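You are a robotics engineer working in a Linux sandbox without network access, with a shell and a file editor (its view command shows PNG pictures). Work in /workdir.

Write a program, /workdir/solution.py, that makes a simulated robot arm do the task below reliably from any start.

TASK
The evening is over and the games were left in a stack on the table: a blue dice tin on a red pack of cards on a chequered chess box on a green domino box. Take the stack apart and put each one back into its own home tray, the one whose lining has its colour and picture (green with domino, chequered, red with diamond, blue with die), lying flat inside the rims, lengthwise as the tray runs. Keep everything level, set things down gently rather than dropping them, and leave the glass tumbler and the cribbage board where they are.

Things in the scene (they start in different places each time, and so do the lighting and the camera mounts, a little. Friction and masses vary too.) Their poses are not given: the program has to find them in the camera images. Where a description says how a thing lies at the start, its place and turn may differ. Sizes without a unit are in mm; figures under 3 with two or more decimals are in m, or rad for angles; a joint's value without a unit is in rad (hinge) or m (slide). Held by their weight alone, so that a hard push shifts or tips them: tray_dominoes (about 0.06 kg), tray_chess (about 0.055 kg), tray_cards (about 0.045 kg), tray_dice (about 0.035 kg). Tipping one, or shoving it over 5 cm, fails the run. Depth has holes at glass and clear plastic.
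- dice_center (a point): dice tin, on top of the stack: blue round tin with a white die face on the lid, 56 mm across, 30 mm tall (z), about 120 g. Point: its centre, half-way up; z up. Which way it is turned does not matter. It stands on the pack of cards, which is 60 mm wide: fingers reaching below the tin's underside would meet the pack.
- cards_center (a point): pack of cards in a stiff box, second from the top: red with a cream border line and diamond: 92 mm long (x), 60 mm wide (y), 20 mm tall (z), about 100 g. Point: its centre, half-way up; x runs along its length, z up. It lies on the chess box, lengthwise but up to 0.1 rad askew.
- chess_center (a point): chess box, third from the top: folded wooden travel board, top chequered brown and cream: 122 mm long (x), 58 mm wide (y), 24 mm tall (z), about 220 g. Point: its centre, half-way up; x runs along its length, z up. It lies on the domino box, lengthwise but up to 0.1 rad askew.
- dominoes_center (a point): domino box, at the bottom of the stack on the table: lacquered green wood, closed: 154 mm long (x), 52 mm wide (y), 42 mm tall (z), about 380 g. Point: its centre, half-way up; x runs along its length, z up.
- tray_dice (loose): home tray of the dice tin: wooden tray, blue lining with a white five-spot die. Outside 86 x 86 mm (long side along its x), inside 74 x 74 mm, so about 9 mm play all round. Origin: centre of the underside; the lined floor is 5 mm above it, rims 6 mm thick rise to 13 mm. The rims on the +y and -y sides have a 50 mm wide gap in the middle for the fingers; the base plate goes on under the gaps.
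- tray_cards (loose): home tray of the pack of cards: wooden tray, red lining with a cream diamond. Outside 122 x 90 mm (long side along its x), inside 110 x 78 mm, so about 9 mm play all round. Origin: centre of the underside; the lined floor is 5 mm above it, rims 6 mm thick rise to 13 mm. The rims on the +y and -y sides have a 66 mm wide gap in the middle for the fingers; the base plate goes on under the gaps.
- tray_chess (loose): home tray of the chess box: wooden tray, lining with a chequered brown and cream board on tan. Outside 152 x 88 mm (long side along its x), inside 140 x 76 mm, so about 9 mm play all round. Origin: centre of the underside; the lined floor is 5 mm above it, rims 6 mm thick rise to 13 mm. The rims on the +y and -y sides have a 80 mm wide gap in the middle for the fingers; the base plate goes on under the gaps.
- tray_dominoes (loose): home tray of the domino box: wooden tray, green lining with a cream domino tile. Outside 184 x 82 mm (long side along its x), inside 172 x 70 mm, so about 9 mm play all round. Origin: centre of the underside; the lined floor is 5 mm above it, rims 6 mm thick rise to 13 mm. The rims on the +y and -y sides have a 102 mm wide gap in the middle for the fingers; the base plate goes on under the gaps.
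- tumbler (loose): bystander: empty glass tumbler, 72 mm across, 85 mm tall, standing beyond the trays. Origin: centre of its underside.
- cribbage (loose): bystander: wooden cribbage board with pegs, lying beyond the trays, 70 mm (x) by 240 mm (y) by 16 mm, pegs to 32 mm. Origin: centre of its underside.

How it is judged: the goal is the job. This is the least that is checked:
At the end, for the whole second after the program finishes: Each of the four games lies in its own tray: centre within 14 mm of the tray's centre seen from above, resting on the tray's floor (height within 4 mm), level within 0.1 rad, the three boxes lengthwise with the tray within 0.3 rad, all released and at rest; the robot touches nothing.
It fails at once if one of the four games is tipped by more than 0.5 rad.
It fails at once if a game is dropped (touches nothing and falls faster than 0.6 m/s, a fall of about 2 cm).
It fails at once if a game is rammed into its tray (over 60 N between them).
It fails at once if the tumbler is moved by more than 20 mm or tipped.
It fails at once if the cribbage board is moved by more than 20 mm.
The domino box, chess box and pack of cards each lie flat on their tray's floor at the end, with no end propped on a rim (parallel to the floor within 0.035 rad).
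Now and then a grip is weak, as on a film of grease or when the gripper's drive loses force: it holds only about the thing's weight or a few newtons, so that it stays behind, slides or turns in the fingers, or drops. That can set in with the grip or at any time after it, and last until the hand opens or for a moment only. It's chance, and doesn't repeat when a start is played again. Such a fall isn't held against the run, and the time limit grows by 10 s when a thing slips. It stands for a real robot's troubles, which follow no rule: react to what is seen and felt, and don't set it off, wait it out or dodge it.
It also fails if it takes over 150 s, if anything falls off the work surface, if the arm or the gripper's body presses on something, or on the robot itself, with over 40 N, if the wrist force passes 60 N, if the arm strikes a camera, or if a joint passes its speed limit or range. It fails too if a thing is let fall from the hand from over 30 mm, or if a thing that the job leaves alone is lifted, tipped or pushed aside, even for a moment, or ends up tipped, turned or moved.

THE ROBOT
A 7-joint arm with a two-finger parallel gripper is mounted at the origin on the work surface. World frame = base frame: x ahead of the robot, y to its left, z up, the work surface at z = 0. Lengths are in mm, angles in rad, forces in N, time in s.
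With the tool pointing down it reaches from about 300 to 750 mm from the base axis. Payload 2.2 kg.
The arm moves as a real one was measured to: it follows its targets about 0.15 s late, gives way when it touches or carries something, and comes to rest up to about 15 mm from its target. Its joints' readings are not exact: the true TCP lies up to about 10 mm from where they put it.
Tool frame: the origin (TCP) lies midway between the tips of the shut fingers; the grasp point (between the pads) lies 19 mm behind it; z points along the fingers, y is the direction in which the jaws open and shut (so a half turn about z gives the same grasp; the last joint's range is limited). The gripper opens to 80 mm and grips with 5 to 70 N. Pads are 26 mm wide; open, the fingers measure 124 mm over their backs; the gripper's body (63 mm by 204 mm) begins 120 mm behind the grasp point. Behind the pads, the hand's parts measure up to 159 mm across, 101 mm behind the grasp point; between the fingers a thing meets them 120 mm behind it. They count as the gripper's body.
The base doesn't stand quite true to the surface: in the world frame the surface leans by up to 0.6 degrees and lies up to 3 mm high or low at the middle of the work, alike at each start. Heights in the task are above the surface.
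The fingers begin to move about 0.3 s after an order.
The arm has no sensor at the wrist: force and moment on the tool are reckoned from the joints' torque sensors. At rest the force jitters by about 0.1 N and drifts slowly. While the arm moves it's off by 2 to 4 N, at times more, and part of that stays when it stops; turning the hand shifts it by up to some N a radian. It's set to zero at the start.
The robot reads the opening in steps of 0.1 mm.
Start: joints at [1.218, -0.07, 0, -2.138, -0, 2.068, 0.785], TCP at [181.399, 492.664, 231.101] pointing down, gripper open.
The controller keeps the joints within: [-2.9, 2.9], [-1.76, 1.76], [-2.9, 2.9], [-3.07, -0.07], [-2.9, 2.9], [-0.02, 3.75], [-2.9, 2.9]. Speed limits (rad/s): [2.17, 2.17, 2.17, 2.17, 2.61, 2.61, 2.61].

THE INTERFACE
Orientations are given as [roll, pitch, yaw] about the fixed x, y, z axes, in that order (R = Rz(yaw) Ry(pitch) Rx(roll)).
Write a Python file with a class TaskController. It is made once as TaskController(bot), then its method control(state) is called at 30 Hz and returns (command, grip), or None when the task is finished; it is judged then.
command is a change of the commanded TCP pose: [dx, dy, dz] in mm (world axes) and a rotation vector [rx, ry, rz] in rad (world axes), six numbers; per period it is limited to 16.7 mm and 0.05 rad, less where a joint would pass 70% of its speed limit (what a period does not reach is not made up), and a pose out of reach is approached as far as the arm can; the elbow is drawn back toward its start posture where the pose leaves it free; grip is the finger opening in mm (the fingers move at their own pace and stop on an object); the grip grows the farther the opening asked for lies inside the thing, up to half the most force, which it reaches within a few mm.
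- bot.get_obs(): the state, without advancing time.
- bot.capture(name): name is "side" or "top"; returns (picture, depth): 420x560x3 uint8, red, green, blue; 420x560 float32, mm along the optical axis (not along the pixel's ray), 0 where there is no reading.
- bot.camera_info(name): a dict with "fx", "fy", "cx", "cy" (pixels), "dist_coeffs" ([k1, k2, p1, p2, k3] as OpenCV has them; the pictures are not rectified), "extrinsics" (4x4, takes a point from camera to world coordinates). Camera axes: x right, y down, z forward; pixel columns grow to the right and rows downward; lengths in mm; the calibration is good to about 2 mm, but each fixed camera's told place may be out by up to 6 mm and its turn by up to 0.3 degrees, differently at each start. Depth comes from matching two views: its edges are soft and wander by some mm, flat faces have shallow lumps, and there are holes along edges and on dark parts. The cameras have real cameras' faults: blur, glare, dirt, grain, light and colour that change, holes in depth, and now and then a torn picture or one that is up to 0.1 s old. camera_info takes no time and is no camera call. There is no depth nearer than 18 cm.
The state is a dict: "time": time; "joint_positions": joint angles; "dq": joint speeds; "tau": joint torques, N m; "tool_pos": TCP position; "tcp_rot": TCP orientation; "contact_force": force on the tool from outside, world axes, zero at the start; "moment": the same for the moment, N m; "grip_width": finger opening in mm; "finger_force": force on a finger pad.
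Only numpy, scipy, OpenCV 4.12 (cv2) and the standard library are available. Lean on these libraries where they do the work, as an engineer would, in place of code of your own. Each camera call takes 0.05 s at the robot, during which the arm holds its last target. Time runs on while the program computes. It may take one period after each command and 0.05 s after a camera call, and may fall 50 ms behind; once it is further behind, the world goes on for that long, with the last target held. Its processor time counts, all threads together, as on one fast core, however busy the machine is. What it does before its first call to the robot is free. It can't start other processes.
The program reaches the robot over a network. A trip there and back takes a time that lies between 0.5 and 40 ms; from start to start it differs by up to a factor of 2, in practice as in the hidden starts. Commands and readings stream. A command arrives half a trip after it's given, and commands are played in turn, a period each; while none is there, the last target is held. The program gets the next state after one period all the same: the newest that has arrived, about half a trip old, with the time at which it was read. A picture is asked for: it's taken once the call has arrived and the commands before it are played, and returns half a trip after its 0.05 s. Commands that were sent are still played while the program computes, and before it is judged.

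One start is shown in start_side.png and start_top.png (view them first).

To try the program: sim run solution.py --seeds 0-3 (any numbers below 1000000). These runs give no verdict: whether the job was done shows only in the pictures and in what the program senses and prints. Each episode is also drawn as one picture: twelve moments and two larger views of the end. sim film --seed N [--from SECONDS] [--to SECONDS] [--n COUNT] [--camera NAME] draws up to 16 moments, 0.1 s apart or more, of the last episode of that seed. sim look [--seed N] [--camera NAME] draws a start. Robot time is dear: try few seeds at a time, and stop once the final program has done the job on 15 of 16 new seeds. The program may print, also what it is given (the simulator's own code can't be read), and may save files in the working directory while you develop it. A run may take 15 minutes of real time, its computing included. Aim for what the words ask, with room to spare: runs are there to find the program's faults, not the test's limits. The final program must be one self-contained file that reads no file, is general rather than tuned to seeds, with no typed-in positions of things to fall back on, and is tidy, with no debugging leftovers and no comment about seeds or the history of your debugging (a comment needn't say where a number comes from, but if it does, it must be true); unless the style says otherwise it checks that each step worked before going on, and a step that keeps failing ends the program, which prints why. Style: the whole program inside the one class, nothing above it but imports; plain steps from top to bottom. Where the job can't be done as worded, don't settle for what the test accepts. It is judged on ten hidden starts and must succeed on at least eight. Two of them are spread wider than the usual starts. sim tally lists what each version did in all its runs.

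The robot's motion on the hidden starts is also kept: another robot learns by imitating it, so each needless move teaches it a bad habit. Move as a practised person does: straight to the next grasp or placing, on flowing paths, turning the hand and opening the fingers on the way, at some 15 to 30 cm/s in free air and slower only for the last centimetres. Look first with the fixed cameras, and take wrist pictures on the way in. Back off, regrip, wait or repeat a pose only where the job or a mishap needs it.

View /workdir/start_side.png

View /workdir/start_top.png

```bash
cd /workdir; ls -la; sim --help; sim run --help; nproc; python3 -c "import matplotlib"
```

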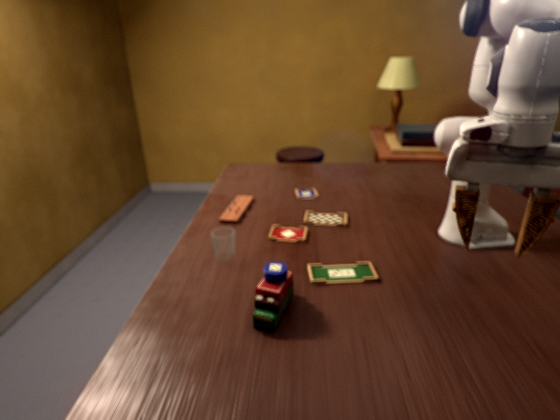

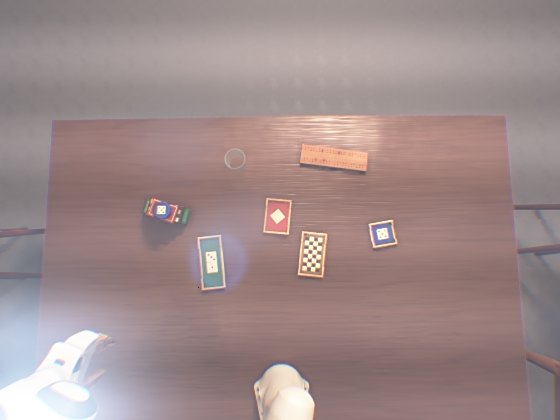

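```text
total 496
drwxr-xr-x  3 agent agent   4096 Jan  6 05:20 .
drwxr-xr-x 23 root  root    4096 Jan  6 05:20 ..
drwxr-xr-x  2 agent agent   4096 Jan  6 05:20 pics
-rw-r--r--  1 agent agent 302163 Jan  1  1970 start_side.png
-rw-r--r--  1 agent agent 191820 Jan  1  1970 start_top.png
usage: sim [-h] {run,look,film,tally} ...

positional arguments:
  {run,look,film,tally}

options:
  -h, --help            show this help message and exit
usage: sim run [-h] [--seeds SEEDS] [--film] program

positional arguments:
  program

options:
  -h, --help     show this help message and exit
  --seeds SEEDS
  --film
4
Traceback (most recent call last):
  File "<string>", line 1, in <module>
    import matplotlib
ModuleNotFoundError: No module named 'matplotlib'
```

```bash
cd /workdir; mkdir -p d; cat > probe.py <<'E'
import numpy as np, pickle, time, glob
class TaskController:
    def __init__(s, bot):
        s.bot=bot
    def control(s, st):
        d={'st':st}
        for n in ('top','side'):
            d[n+'_info']=s.bot.camera_info(n)
            d[n]=[s.bot.capture(n) for i in range(5)]
        k=len(glob.glob('d/p*.pkl'))
        pickle.dump(d,open('d/p%d.pkl'%k,'wb'))
        print(k,st,d['top_info'],d['side_info'],s.bot.get_obs()['time'])
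        return None
E
sim run probe.py --seeds 0-5; sim look --help; sim film --help; ls d pics
```

```text
seed 0: ran (2.01 s)
  peaks (forces smoothed over 0.04 s; joint_speed as a share of its limit): {'wrist_N': 0.05, 'joint_speed': 0.0}
  printed:
    2 {'time': 0.0, 'joint_positions': array([ 1.21798668e+00, -6.69810014e-02,  3.88548270e-05, -2.13778297e+00,
           -2.06328203e-07,  2.06797671e+00,  7.85025551e-01]), 'dq': array([-1.51472498e-03, -3.58916967e-04, -1.64817886e-03,  8.19384974e-05,
            7.53035680e-04,  1.59322904e-03, -6.60418882e-06]), 'tau': array([-1.87258575e-01, -2.85822118e+01, -1.77068382e-01,  2.30948837e+01,
            5.56262020e-01,  2.46955613e+00, -1.59301285e-02]), 'tool_pos': array([181.32729575, 492.50641487, 229.56486309]), 'tcp_rot': array([3.14158980e+00, 2.82525066e-03, 1.21799999e+00]), 'contact_force': array([0., 0., 0.]), 'moment': array([-0.00146942, -0.00095048, -0.00221025]), 'finger_force': 0.0, 'grip_width': 80.514} {'fx': 342.4925, 'fy': 342.09875, 'cx': 279.115, 'cy': 208.65125, 'dist_coeffs': array([-0.05472,  0.0615 ,  0.0004 ,  0.00075, -0.02051]), 'extrinsics': array([[-7.33751031e-03, -9.95058530e-01,  9.90185985e-02,
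             4.92980919e+02],
           [-9.99973041e-01,  7.27387990e-03, -1.00361206e-03,
            -2.77489777e+01],
           [ 2.78403344e-04, -9.90232931e-02, -9.95085077e-01,
             1.22177675e+03],
           [ 0.00000000e+00,  0.00000000e+00,  0.00000000e+00,
             1.00000000e+00]])} {'fx': 360.955, 'fy': 360.955, 'cx': 279.5, 'cy': 209.5, 'dist_coeffs': array([-0.,  0.,  0.,  0.,  0.]), 'extrinsics': array([[-9.97826449e-01, -4.56344690e-02,  4.75381297e-02,
             5.48881432e+02],
           [-6.19773388e-02,  4.04826178e-01, -9.12290839e-01,
             1.10621942e+03],
           [ 2.23872287e-02, -9.13254215e-01, -4.06774570e-01,
             5.88400712e+02],
           [ 0.00000000e+00,  0.00000000e+00,  0.00000000e+00,
             1.00000000e+00]])} 0.7
seed 1: ran (2.08 s)
  peaks (forces smoothed over 0.04 s; joint_speed as a share of its limit): {'wrist_N': 0.05, 'joint_speed': 0.0}
  printed:
    3 {'time': 0.0, 'joint_positions': array([ 1.21800301e+00, -6.69660361e-02,  1.60817150e-05, -2.13779922e+00,
            4.40658998e-06,  2.06801991e+00,  7.84993275e-01]), 'dq': array([-0.00131766,  0.00014155,  0.00092287,  0.00124775,  0.00092219,
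            0.00057032,  0.00037948]), 'tau': array([-1.79146033e-01, -2.85218468e+01, -1.48048720e-01,  2.31667415e+01,
            6.10034408e-01,  2.49274052e+00, -1.68752823e-02]), 'tool_pos': array([181.33103638, 492.5104252 , 229.5532353 ]), 'tcp_rot': array([-3.14158984e+00,  2.81327759e-03,  1.21802368e+00]), 'contact_force': array([0., 0., 0.]), 'moment': array([ 0.00218109, -0.00499024,  0.00147641]), 'finger_force': 0.0, 'grip_width': 80.514} {'fx': 342.4925, 'fy': 342.09875, 'cx': 279.115, 'cy': 208.65125, 'dist_coeffs': array([-0.05472,  0.0615 ,  0.0004 ,  0.00075, -0.02051]), 'extrinsics': array([[-2.00906717e-02, -9.93901435e-01,  1.08426481e-01,
             4.75563872e+02],
           [-9.99787192e-01,  2.04799857e-02,  2.47809303e-03,
            -1.72134686e+01],
           [-4.68355301e-03, -1.08353621e-01, -9.94101382e-01,
             1.24292828e+03],
           [ 0.00000000e+00,  0.00000000e+00,  0.00000000e+00,
             1.00000000e+00]])} {'fx': 360.955, 'fy': 360.955, 'cx': 279.5, 'cy': 209.5, 'dist_coeffs': array([-0.,  0.,  0.,  0.,  0.]), 'extrinsics': array([[-9.99038536e-01, -1.98093868e-03,  4.37958948e-02,
             5.48508968e+02],
           [-4.06786391e-02,  4.14397565e-01, -9.09186398e-01,
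             1.12052300e+03],
           [-1.63478697e-02, -9.10093805e-01, -4.14079719e-01,
             6.02845881e+02],
           [ 0.00000000e+00,  0.00000000e+00,  0.00000000e+00,
             1.00000000e+00]])} 0.775
seed 2: ran (2.07 s)
  peaks (forces smoothed over 0.04 s; joint_speed as a share of its limit): {'wrist_N': 0.05, 'joint_speed': 0.0}
  printed:
    1 {'time': 0.0, 'joint_positions': array([ 1.21802499e+00, -6.69654772e-02,  2.65842686e-05, -2.13778449e+00,
           -1.33596494e-05,  2.06803301e+00,  7.85004157e-01]), 'dq': array([ 6.72929497e-04,  6.79225043e-04,  2.75471193e-04, -9.00503784e-04,
            7.55837977e-04, -1.17282468e-04, -3.70886297e-05]), 'tau': array([ -0.18834758, -28.57725502,  -0.23826901,  23.09422528,
             0.57279966,   2.47365301,  -0.08122443]), 'tool_pos': array([181.3225485 , 492.52451185, 229.56091391]), 'tcp_rot': array([3.14157914e+00, 2.78600423e-03, 1.21805372e+00]), 'contact_force': array([0., 0., 0.]), 'moment': array([ 0.0005493 ,  0.00286574, -0.00156079]), 'finger_force': 0.0, 'grip_width': 80.514} {'fx': 342.4925, 'fy': 342.09875, 'cx': 279.115, 'cy': 208.65125, 'dist_coeffs': array([-0.05472,  0.0615 ,  0.0004 ,  0.00075, -0.02051]), 'extrinsics': array([[ 1.46547251e-02, -9.94478012e-01,  1.03916901e-01,
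             4.87015611e+02],
           [-9.99592553e-01, -1.71169048e-02, -2.28416298e-02,
            -2.67463172e-01],
           [ 2.44942343e-02, -1.03539822e-01, -9.94323658e-01,
             1.24821920e+03],
           [ 0.00000000e+00,  0.00000000e+00,  0.00000000e+00,
             1.00000000e+00]])} {'fx': 360.955, 'fy': 360.955, 'cx': 279.5, 'cy': 209.5, 'dist_coeffs': array([-0.,  0.,  0.,  0.,  0.]), 'extrinsics': array([[-9.97528085e-01, -3.65296171e-02,  6.00275493e-02,
             5.44874179e+02],
           [-6.98515675e-02,  4.22524386e-01, -9.03655854e-01,
             1.12441605e+03],
           [ 7.64709894e-03, -9.05615112e-01, -4.24031593e-01,
             6.24624912e+02],
           [ 0.00000000e+00,  0.00000000e+00,  0.00000000e+00,
             1.00000000e+00]])} 0.7667
seed 3: ran (2.0 s)
  peaks (forces smoothed over 0.04 s; joint_speed as a share of its limit): {'wrist_N': 0.05, 'joint_speed': 0.0}
  printed:
    0 {'time': 0.0, 'joint_positions': array([ 1.21800915e+00, -6.69684154e-02,  1.02743371e-05, -2.13778634e+00,
            2.63845317e-05,  2.06801130e+00,  7.85009307e-01]), 'dq': array([-3.04987725e-05,  9.45189812e-04, -7.98060608e-04, -5.86740229e-04,
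            1.02952717e-04, -1.27253136e-03, -2.12825950e-04]), 'tau': array([-1.27061360e-01, -2.85514771e+01, -2.06753097e-01,  2.30390968e+01,
            5.71230279e-01,  2.50869038e+00, -4.27684587e-03]), 'tool_pos': array([181.32707537, 492.5151013 , 229.55970452]), 'tcp_rot': array([-3.14157021e+00,  2.80662710e-03,  1.21799751e+00]), 'contact_force': array([0., 0., 0.]), 'moment': array([-0.00145161, -0.002018  , -0.00308588]), 'finger_force': 0.0, 'grip_width': 80.514} {'fx': 342.4925, 'fy': 342.09875, 'cx': 279.115, 'cy': 208.65125, 'dist_coeffs': array([-0.05472,  0.0615 ,  0.0004 ,  0.00075, -0.02051]), 'extrinsics': array([[ 2.33282286e-02, -9.97012144e-01,  7.36381581e-02,
             5.00048989e+02],
           [-9.99676129e-01, -2.25143364e-02,  1.18635017e-02,
            -1.70672390e+01],
           [-1.01701410e-02, -7.38910633e-02, -9.97214460e-01,
             1.24904512e+03],
           [ 0.00000000e+00,  0.00000000e+00,  0.00000000e+00,
             1.00000000e+00]])} {'fx': 360.955, 'fy': 360.955, 'cx': 279.5, 'cy': 209.5, 'dist_coeffs': array([-0.,  0.,  0.,  0.,  0.]), 'extrinsics': array([[-9.98171236e-01, -3.42234406e-02,  4.98291105e-02,
             5.28431071e+02],
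           [-5.91481844e-02,  3.82803067e-01, -9.21934544e-01,
             1.13007244e+03],
           [ 1.24770358e-02, -9.23195845e-01, -3.84127265e-01,
             5.89224346e+02],
           [ 0.00000000e+00,  0.00000000e+00,  0.00000000e+00,
             1.00000000e+00]])} 0.6917
seed 4: ran (2.01 s)
  peaks (forces smoothed over 0.04 s; joint_speed as a share of its limit): {'wrist_N': 0.05, 'joint_speed': 0.0}
  printed:
    4 {'time': 0.0, 'joint_positions': array([ 1.21800686e+00, -6.69653486e-02,  2.19730612e-05, -2.13777325e+00,
            7.81294242e-06,  2.06801019e+00,  7.84973870e-01]), 'dq': array([-0.00055675, -0.00039924, -0.00115079,  0.00039976,  0.0006198 ,
           -0.00072253, -0.00021632]), 'tau': array([ -0.16668455, -28.62610872,  -0.22881243,  23.10529552,
             0.54376949,   2.55312232,  -0.09584785]), 'tool_pos': array([181.32827367, 492.51987081, 229.56406903]), 'tcp_rot': array([-3.14158719e+00,  2.79771284e-03,  1.21805118e+00]), 'contact_force': array([0., 0., 0.]), 'moment': array([ 0.00573176, -0.00411679,  0.00615526]), 'finger_force': 0.0, 'grip_width': 80.514} {'fx': 342.4925, 'fy': 342.09875, 'cx': 279.115, 'cy': 208.65125, 'dist_coeffs': array([-0.05472,  0.0615 ,  0.0004 ,  0.00075, -0.02051]), 'extrinsics': array([[ 1.19275510e-02, -9.93712900e-01,  1.11321186e-01,
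             4.76634170e+02],
           [-9.99795232e-01, -1.00317855e-02,  1.75743189e-02,
            -3.03222950e+01],
           [-1.63470771e-02, -1.11508010e-01, -9.93629074e-01,
             1.24628967e+03],
           [ 0.00000000e+00,  0.00000000e+00,  0.00000000e+00,
             1.00000000e+00]])} {'fx': 360.955, 'fy': 360.955, 'cx': 279.5, 'cy': 209.5, 'dist_coeffs': array([-0.,  0.,  0.,  0.,  0.]), 'extrinsics': array([[-9.99679812e-01, -1.90617519e-02,  1.66410121e-02,
             5.64203238e+02],
           [-2.31284522e-02,  4.21578140e-01, -9.06497075e-01,
             1.09335446e+03],
           [ 1.02639354e-02, -9.06591706e-01, -4.21884024e-01,
             6.17274992e+02],
           [ 0.00000000e+00,  0.00000000e+00,  0.00000000e+00,
             1.00000000e+00]])} 0.7
seed 5: ran (2.05 s)
  peaks (forces smoothed over 0.04 s; joint_speed as a share of its limit): {'wrist_N': 0.05, 'joint_speed': 0.0}
  printed:
    5 {'time': 0.0, 'joint_positions': array([ 1.21801038e+00, -6.69826636e-02,  1.77270061e-05, -2.13781125e+00,
            1.09150144e-05,  2.06798967e+00,  7.84968924e-01]), 'dq': array([-8.28103841e-04, -9.95360230e-04, -1.22326457e-04,  6.09310213e-05,
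            6.96957438e-04, -2.15221507e-03, -9.97640380e-04]), 'tau': array([-1.41506454e-01, -2.86407703e+01, -1.73486941e-01,  2.30113111e+01,
            5.32876477e-01,  2.45866146e+00,  8.70392067e-03]), 'tool_pos': array([181.32075406, 492.50053631, 229.55375156]), 'tcp_rot': array([-3.14158417e+00,  2.83891228e-03,  1.21805394e+00]), 'contact_force': array([0., 0., 0.]), 'moment': array([-0.0004844 ,  0.00129658,  0.00207844]), 'finger_force': 0.0, 'grip_width': 80.514} {'fx': 342.4925, 'fy': 342.09875, 'cx': 279.115, 'cy': 208.65125, 'dist_coeffs': array([-0.05472,  0.0615 ,  0.0004 ,  0.00075, -0.02051]), 'extrinsics': array([[-1.61030069e-02, -9.95417022e-01,  9.42637037e-02,
             4.85479434e+02],
           [-9.99749284e-01,  1.45623739e-02, -1.70090371e-02,
            -5.35466528e+00],
           [ 1.55583818e-02, -9.45139668e-02, -9.95401952e-01,
             1.23396892e+03],
           [ 0.00000000e+00,  0.00000000e+00,  0.00000000e+00,
             1.00000000e+00]])} {'fx': 360.955, 'fy': 360.955, 'cx': 279.5, 'cy': 209.5, 'dist_coeffs': array([-0.,  0.,  0.,  0.,  0.]), 'extrinsics': array([[-9.98557798e-01, -7.06408975e-04,  5.36826284e-02,
             5.31557188e+02],
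           [-4.94380638e-02,  4.01976253e-01, -9.14314481e-01,
             1.11720239e+03],
           [-2.09332618e-02, -9.15649820e-01, -4.01431445e-01,
             6.08356651e+02],
           [ 0.00000000e+00,  0.00000000e+00,  0.00000000e+00,
             1.00000000e+00]])} 0.7417
6 run
usage: sim look [-h] [--seed SEED] [--camera CAMERA]

options:
  -h, --help       show this help message and exit
  --seed SEED
  --camera CAMERA
usage: sim film [-h] [--seed SEED] [--from START] [--to STOP] [--n N]
                [--camera CAMERA]

options:
  -h, --help       show this help message and exit
  --seed SEED
  --from START
  --to STOP
  --n N
  --camera CAMERA
d:
p0.pkl
p1.pkl
p2.pkl
p3.pkl
p4.pkl
p5.pkl

pics:
```

```bash
cd /workdir; cat > lib.py <<'E'
import numpy as np, cv2, pickle
def K(i): return np.array([[i['fx'],0,i['cx']],[0,i['fy'],i['cy']],[0,0,1.]])
def proj(i,P):
    T=np.linalg.inv(i['extrinsics']); P=np.asarray(P,float); sh=P.shape[:-1]
    c=P.reshape(-1,3)@T[:3,:3].T+T[:3,3]
    x,y=c[:,0]/c[:,2],c[:,1]/c[:,2]; k1,k2,p1,p2,k3=i['dist_coeffs']; r=x*x+y*y
    f=1+r*(k1+r*(k2+r*k3))
    return np.stack([i['fx']*(x*f+2*p1*x*y+p2*(r+2*x*x))+i['cx'],i['fy']*(y*f+p1*(r+2*y*y)+2*p2*x*y)+i['cy']],-1).reshape(sh+(2,))
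def cloud(i,d):
    u,v=np.meshgrid(np.arange(560.),np.arange(420.))
    n=cv2.undistortPoints(np.stack([u,v],-1).reshape(-1,1,2),K(i),i['dist_coeffs']).reshape(420,560,2)
    c=np.dstack([n*d[...,None],d]); E=i['extrinsics']
    return c@E[:3,:3].T+E[:3,3]
E
cat > v.py <<'E'
from lib import *
A=[];B=[];C=[]
for k in range(6):
    d=pickle.load(open(f'd/p{k}.pkl','rb'))
    im,dp=d['top'][0]
    A.append(cv2.resize(im[120:330,110:450,::-1],None,fx=2.5,fy=2.5,interpolation=cv2.INTER_CUBIC))
    P=cloud(d['top_info'],dp); z=np.clip((P[...,2]+20)/150*255,0,255).astype(np.uint8); z=cv2.applyColorMap(z,cv2.COLORMAP_TURBO); z[dp==0]=0
    B.append(cv2.resize(z[120:330,110:450],None,fx=2.5,fy=2.5,interpolation=cv2.INTER_NEAREST))
    im,dp=d['side'][0]
    C.append(cv2.resize(im[160:370,130:470,::-1],None,fx=2.5,fy=2.5,interpolation=cv2.INTER_CUBIC))
for n,X in zip('abc',(A,B,C)):
    cv2.imwrite(f'd/{n}.png',np.vstack([np.hstack(X[i:i+2]) for i in (0,2,4)]))
E
python3 v.py
```

View /workdir/d/a.png

View /workdir/d/b.png

View /workdir/d/c.png

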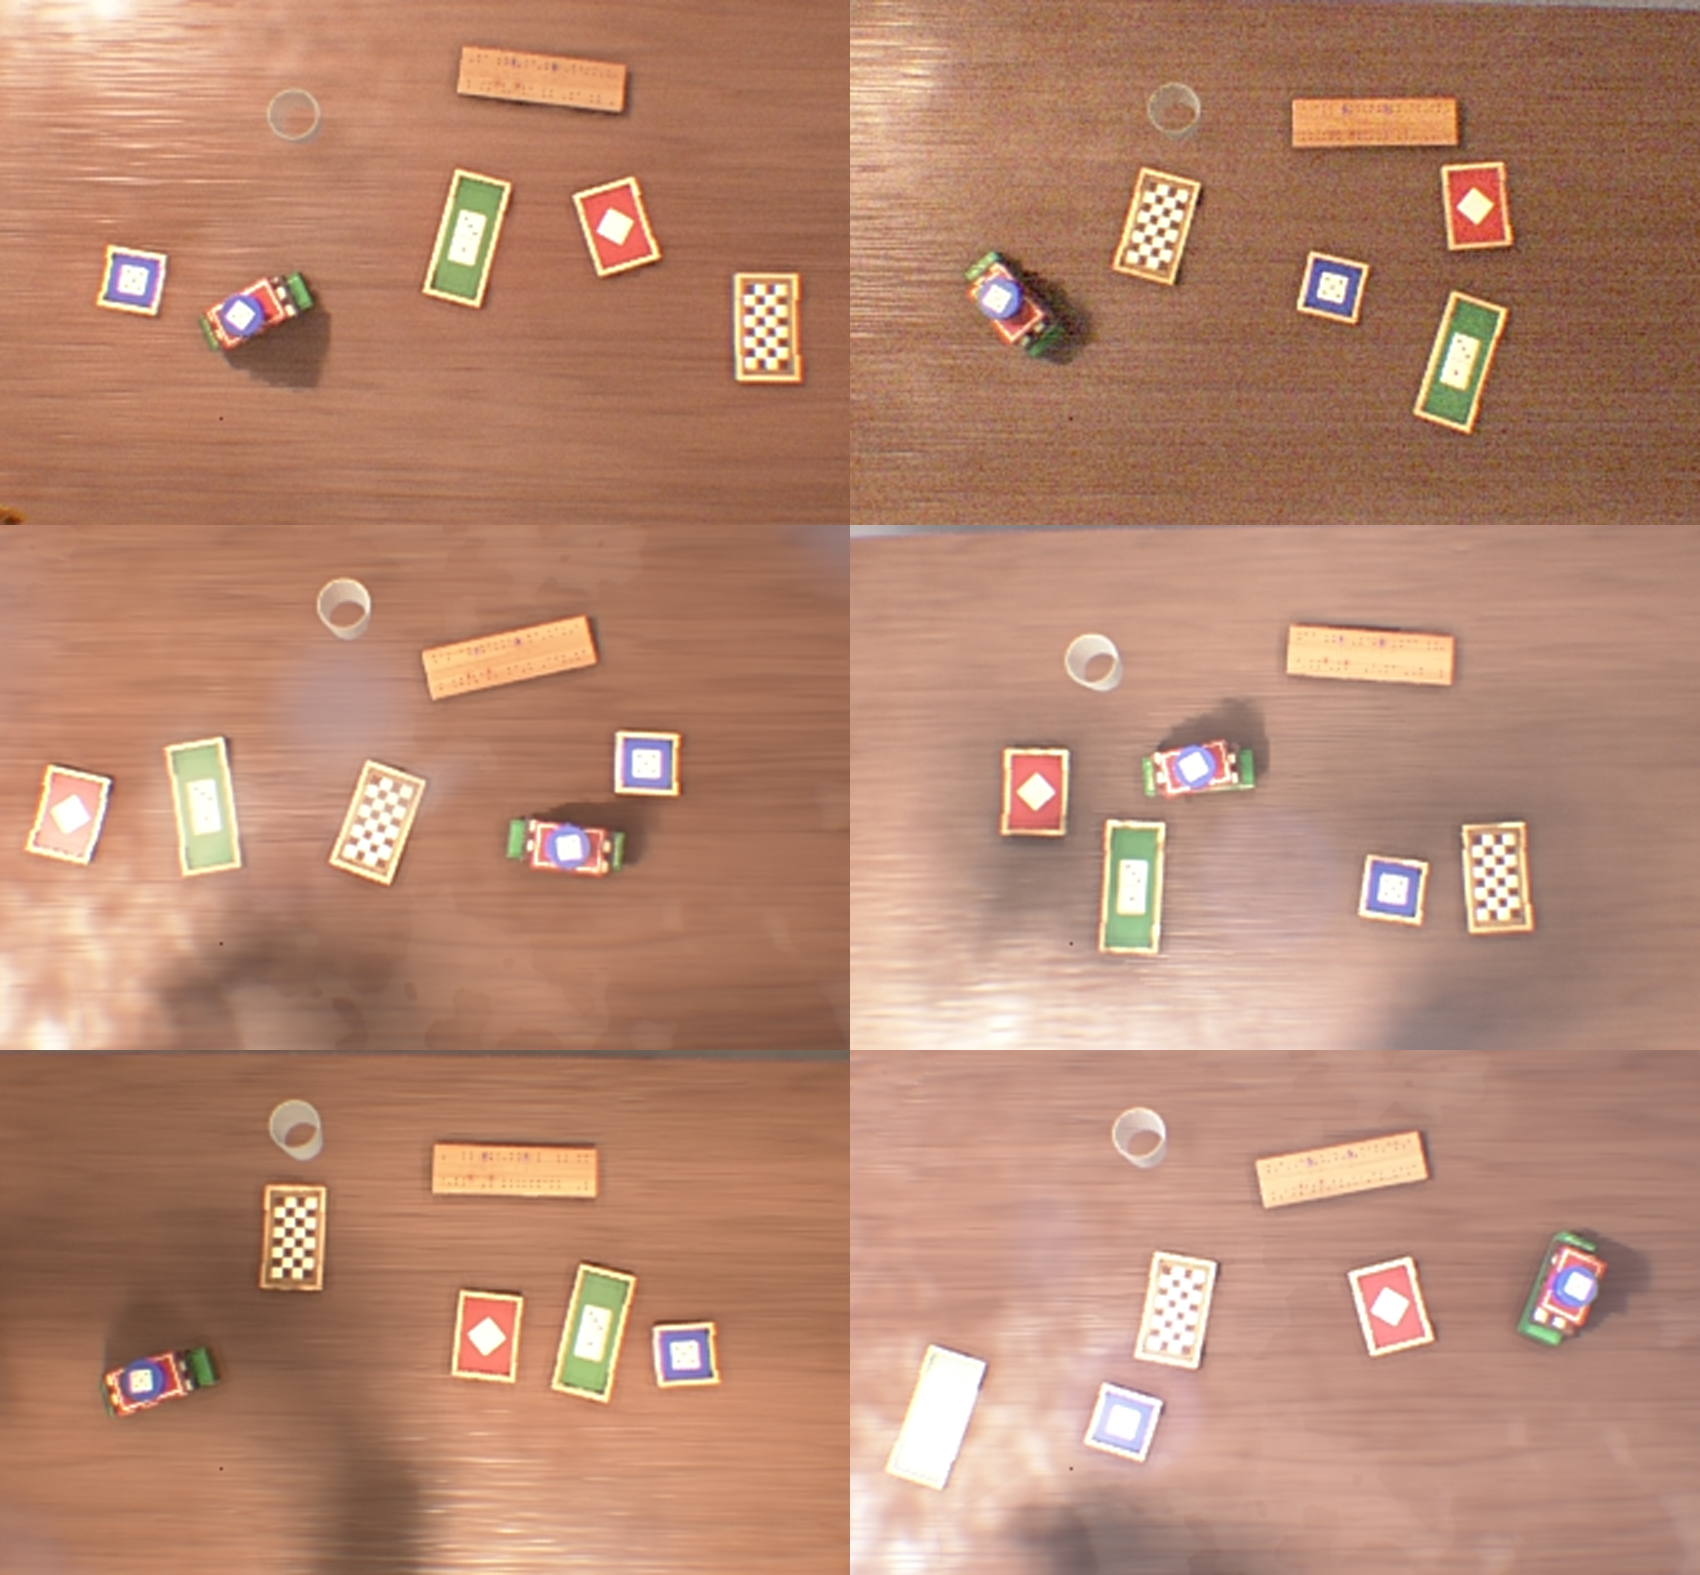

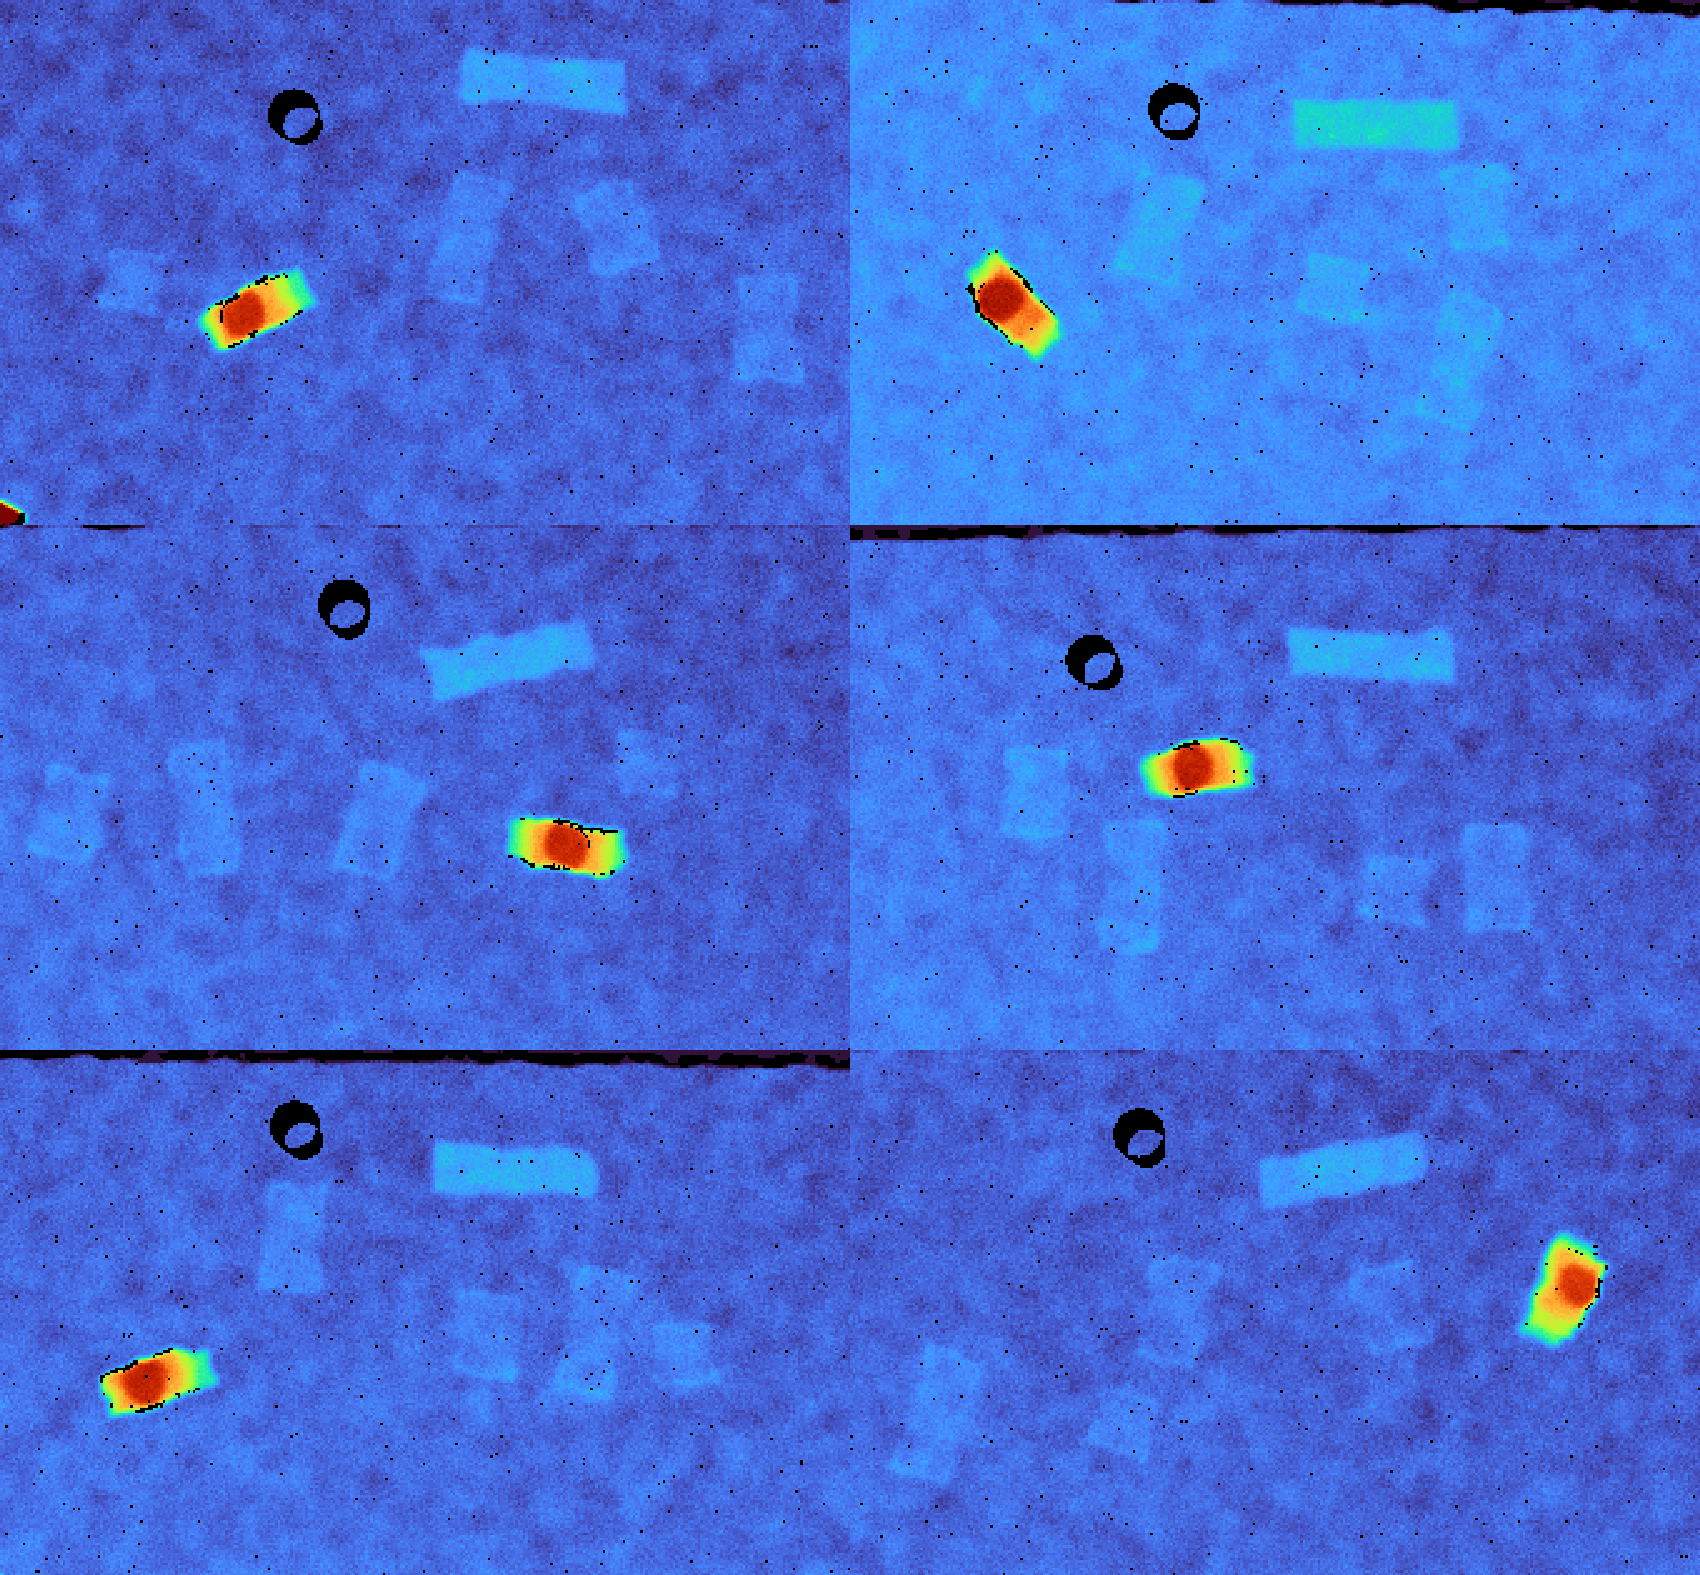

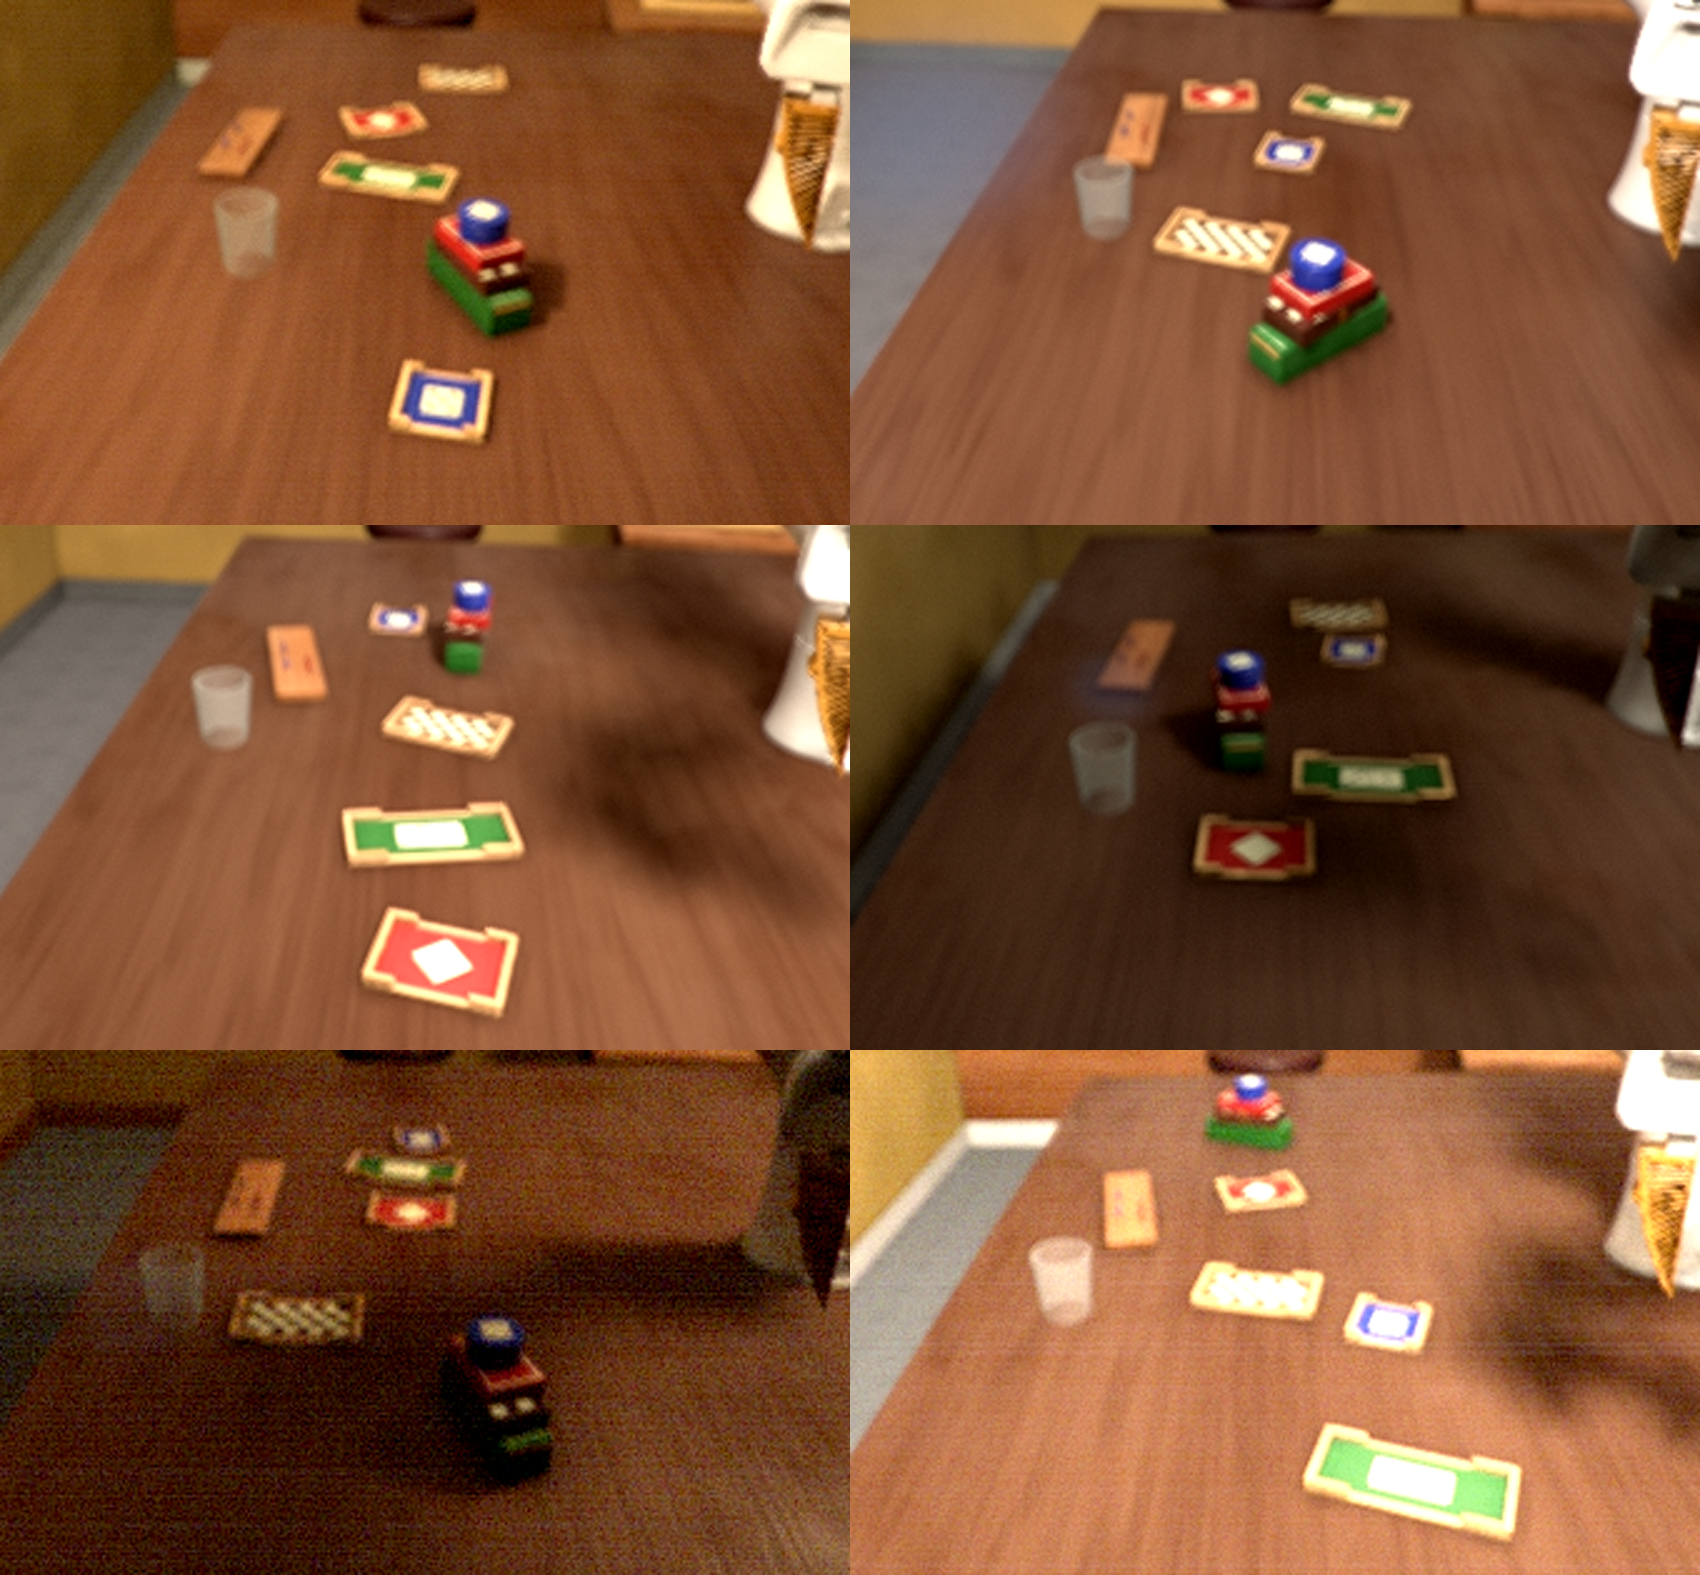

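```bash
cd /workdir; cat > probe2.py <<'E'
import numpy as np, pickle, time, os
from scipy.spatial.transform import Rotation as R
class TaskController:
    def __init__(s, bot):
        s.bot=bot; s.g=s.run(); s.log=[]; s.shots=[]
    def control(s, st):
        s.st=st
        c=next(s.g,None)
        if c is None:
            pickle.dump(dict(log=s.log,shots=s.shots,top=s.bot.camera_info('top'),side=s.bot.camera_info('side')),open('d/h%d.pkl'%os.getpid(),'wb'))
            print(os.getpid()); return None
        s.log.append((st,s.p.copy(),s.yaw,c[1]))
        return c
    def shot(s):
        s.shots.append(dict(st=s.bot.get_obs(),top=[s.bot.capture('top') for i in range(2)],side=[s.bot.capture('side') for i in range(2)],st2=s.bot.get_obs()))
    def run(s):
        s.p=s.st['tool_pos'].copy(); s.yaw=s.st['tcp_rot'][2]; s.shot()
        for x,y,z,yaw,g in [(480,330,160,1.4,80),(560,150,160,0.8,80),(450,0,160,0,56),(600,-50,160,-.3,56),(450,-200,150,-1.5,80),(520,-380,160,0,80),(400,-150,200,0.3,0),(560,50,150,1.57,80),(420,300,150,0,60)]:
            a=s.p.copy(); b=np.array([x,y,z],float); y0=s.yaw
            n=int(30*max(np.linalg.norm(b-a)/200,abs(yaw-y0)/.7))
            for i in range(1,n+1):
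                u=i/n; u=u*u*(3-2*u); p=a+(b-a)*u; w=y0+(yaw-y0)*u
                c=np.r_[p-s.p,0,0,w-s.yaw]; s.p=p; s.yaw=w
                yield c,g
            for i in range(24): yield np.zeros(6),g
            s.shot()
E
sim run probe2.py --seeds 0-2; ls d pics
```

```text
seed 0: ran (25.16 s, 0.06 s of it while the program computed)
  peaks (forces smoothed over 0.04 s; joint_speed as a share of its limit): {'wrist_N': 1.97, 'joint_speed': 0.54}
  printed:
    4225
seed 1: ran (25.43 s)
  peaks (forces smoothed over 0.04 s; joint_speed as a share of its limit): {'wrist_N': 1.96, 'joint_speed': 0.54}
  printed:
    4226
seed 2: ran (25.51 s, 0.12 s of it while the program computed)
  peaks (forces smoothed over 0.04 s; joint_speed as a share of its limit): {'wrist_N': 1.96, 'joint_speed': 0.54}
  printed:
    4227
seed 0 drawn, picture: /workdir/pics/film_9_0.png
seed 1 drawn, picture: /workdir/pics/film_9_1.png
seed 2 drawn, picture: /workdir/pics/film_9_2.png
3 run
d:
a.png
b.png
c.png
h4225.pkl
h4226.pkl
h4227.pkl
p0.pkl
p1.pkl
p2.pkl
p3.pkl
p4.pkl
p5.pkl

pics:
film_9_0.png
film_9_1.png
film_9_2.png
```

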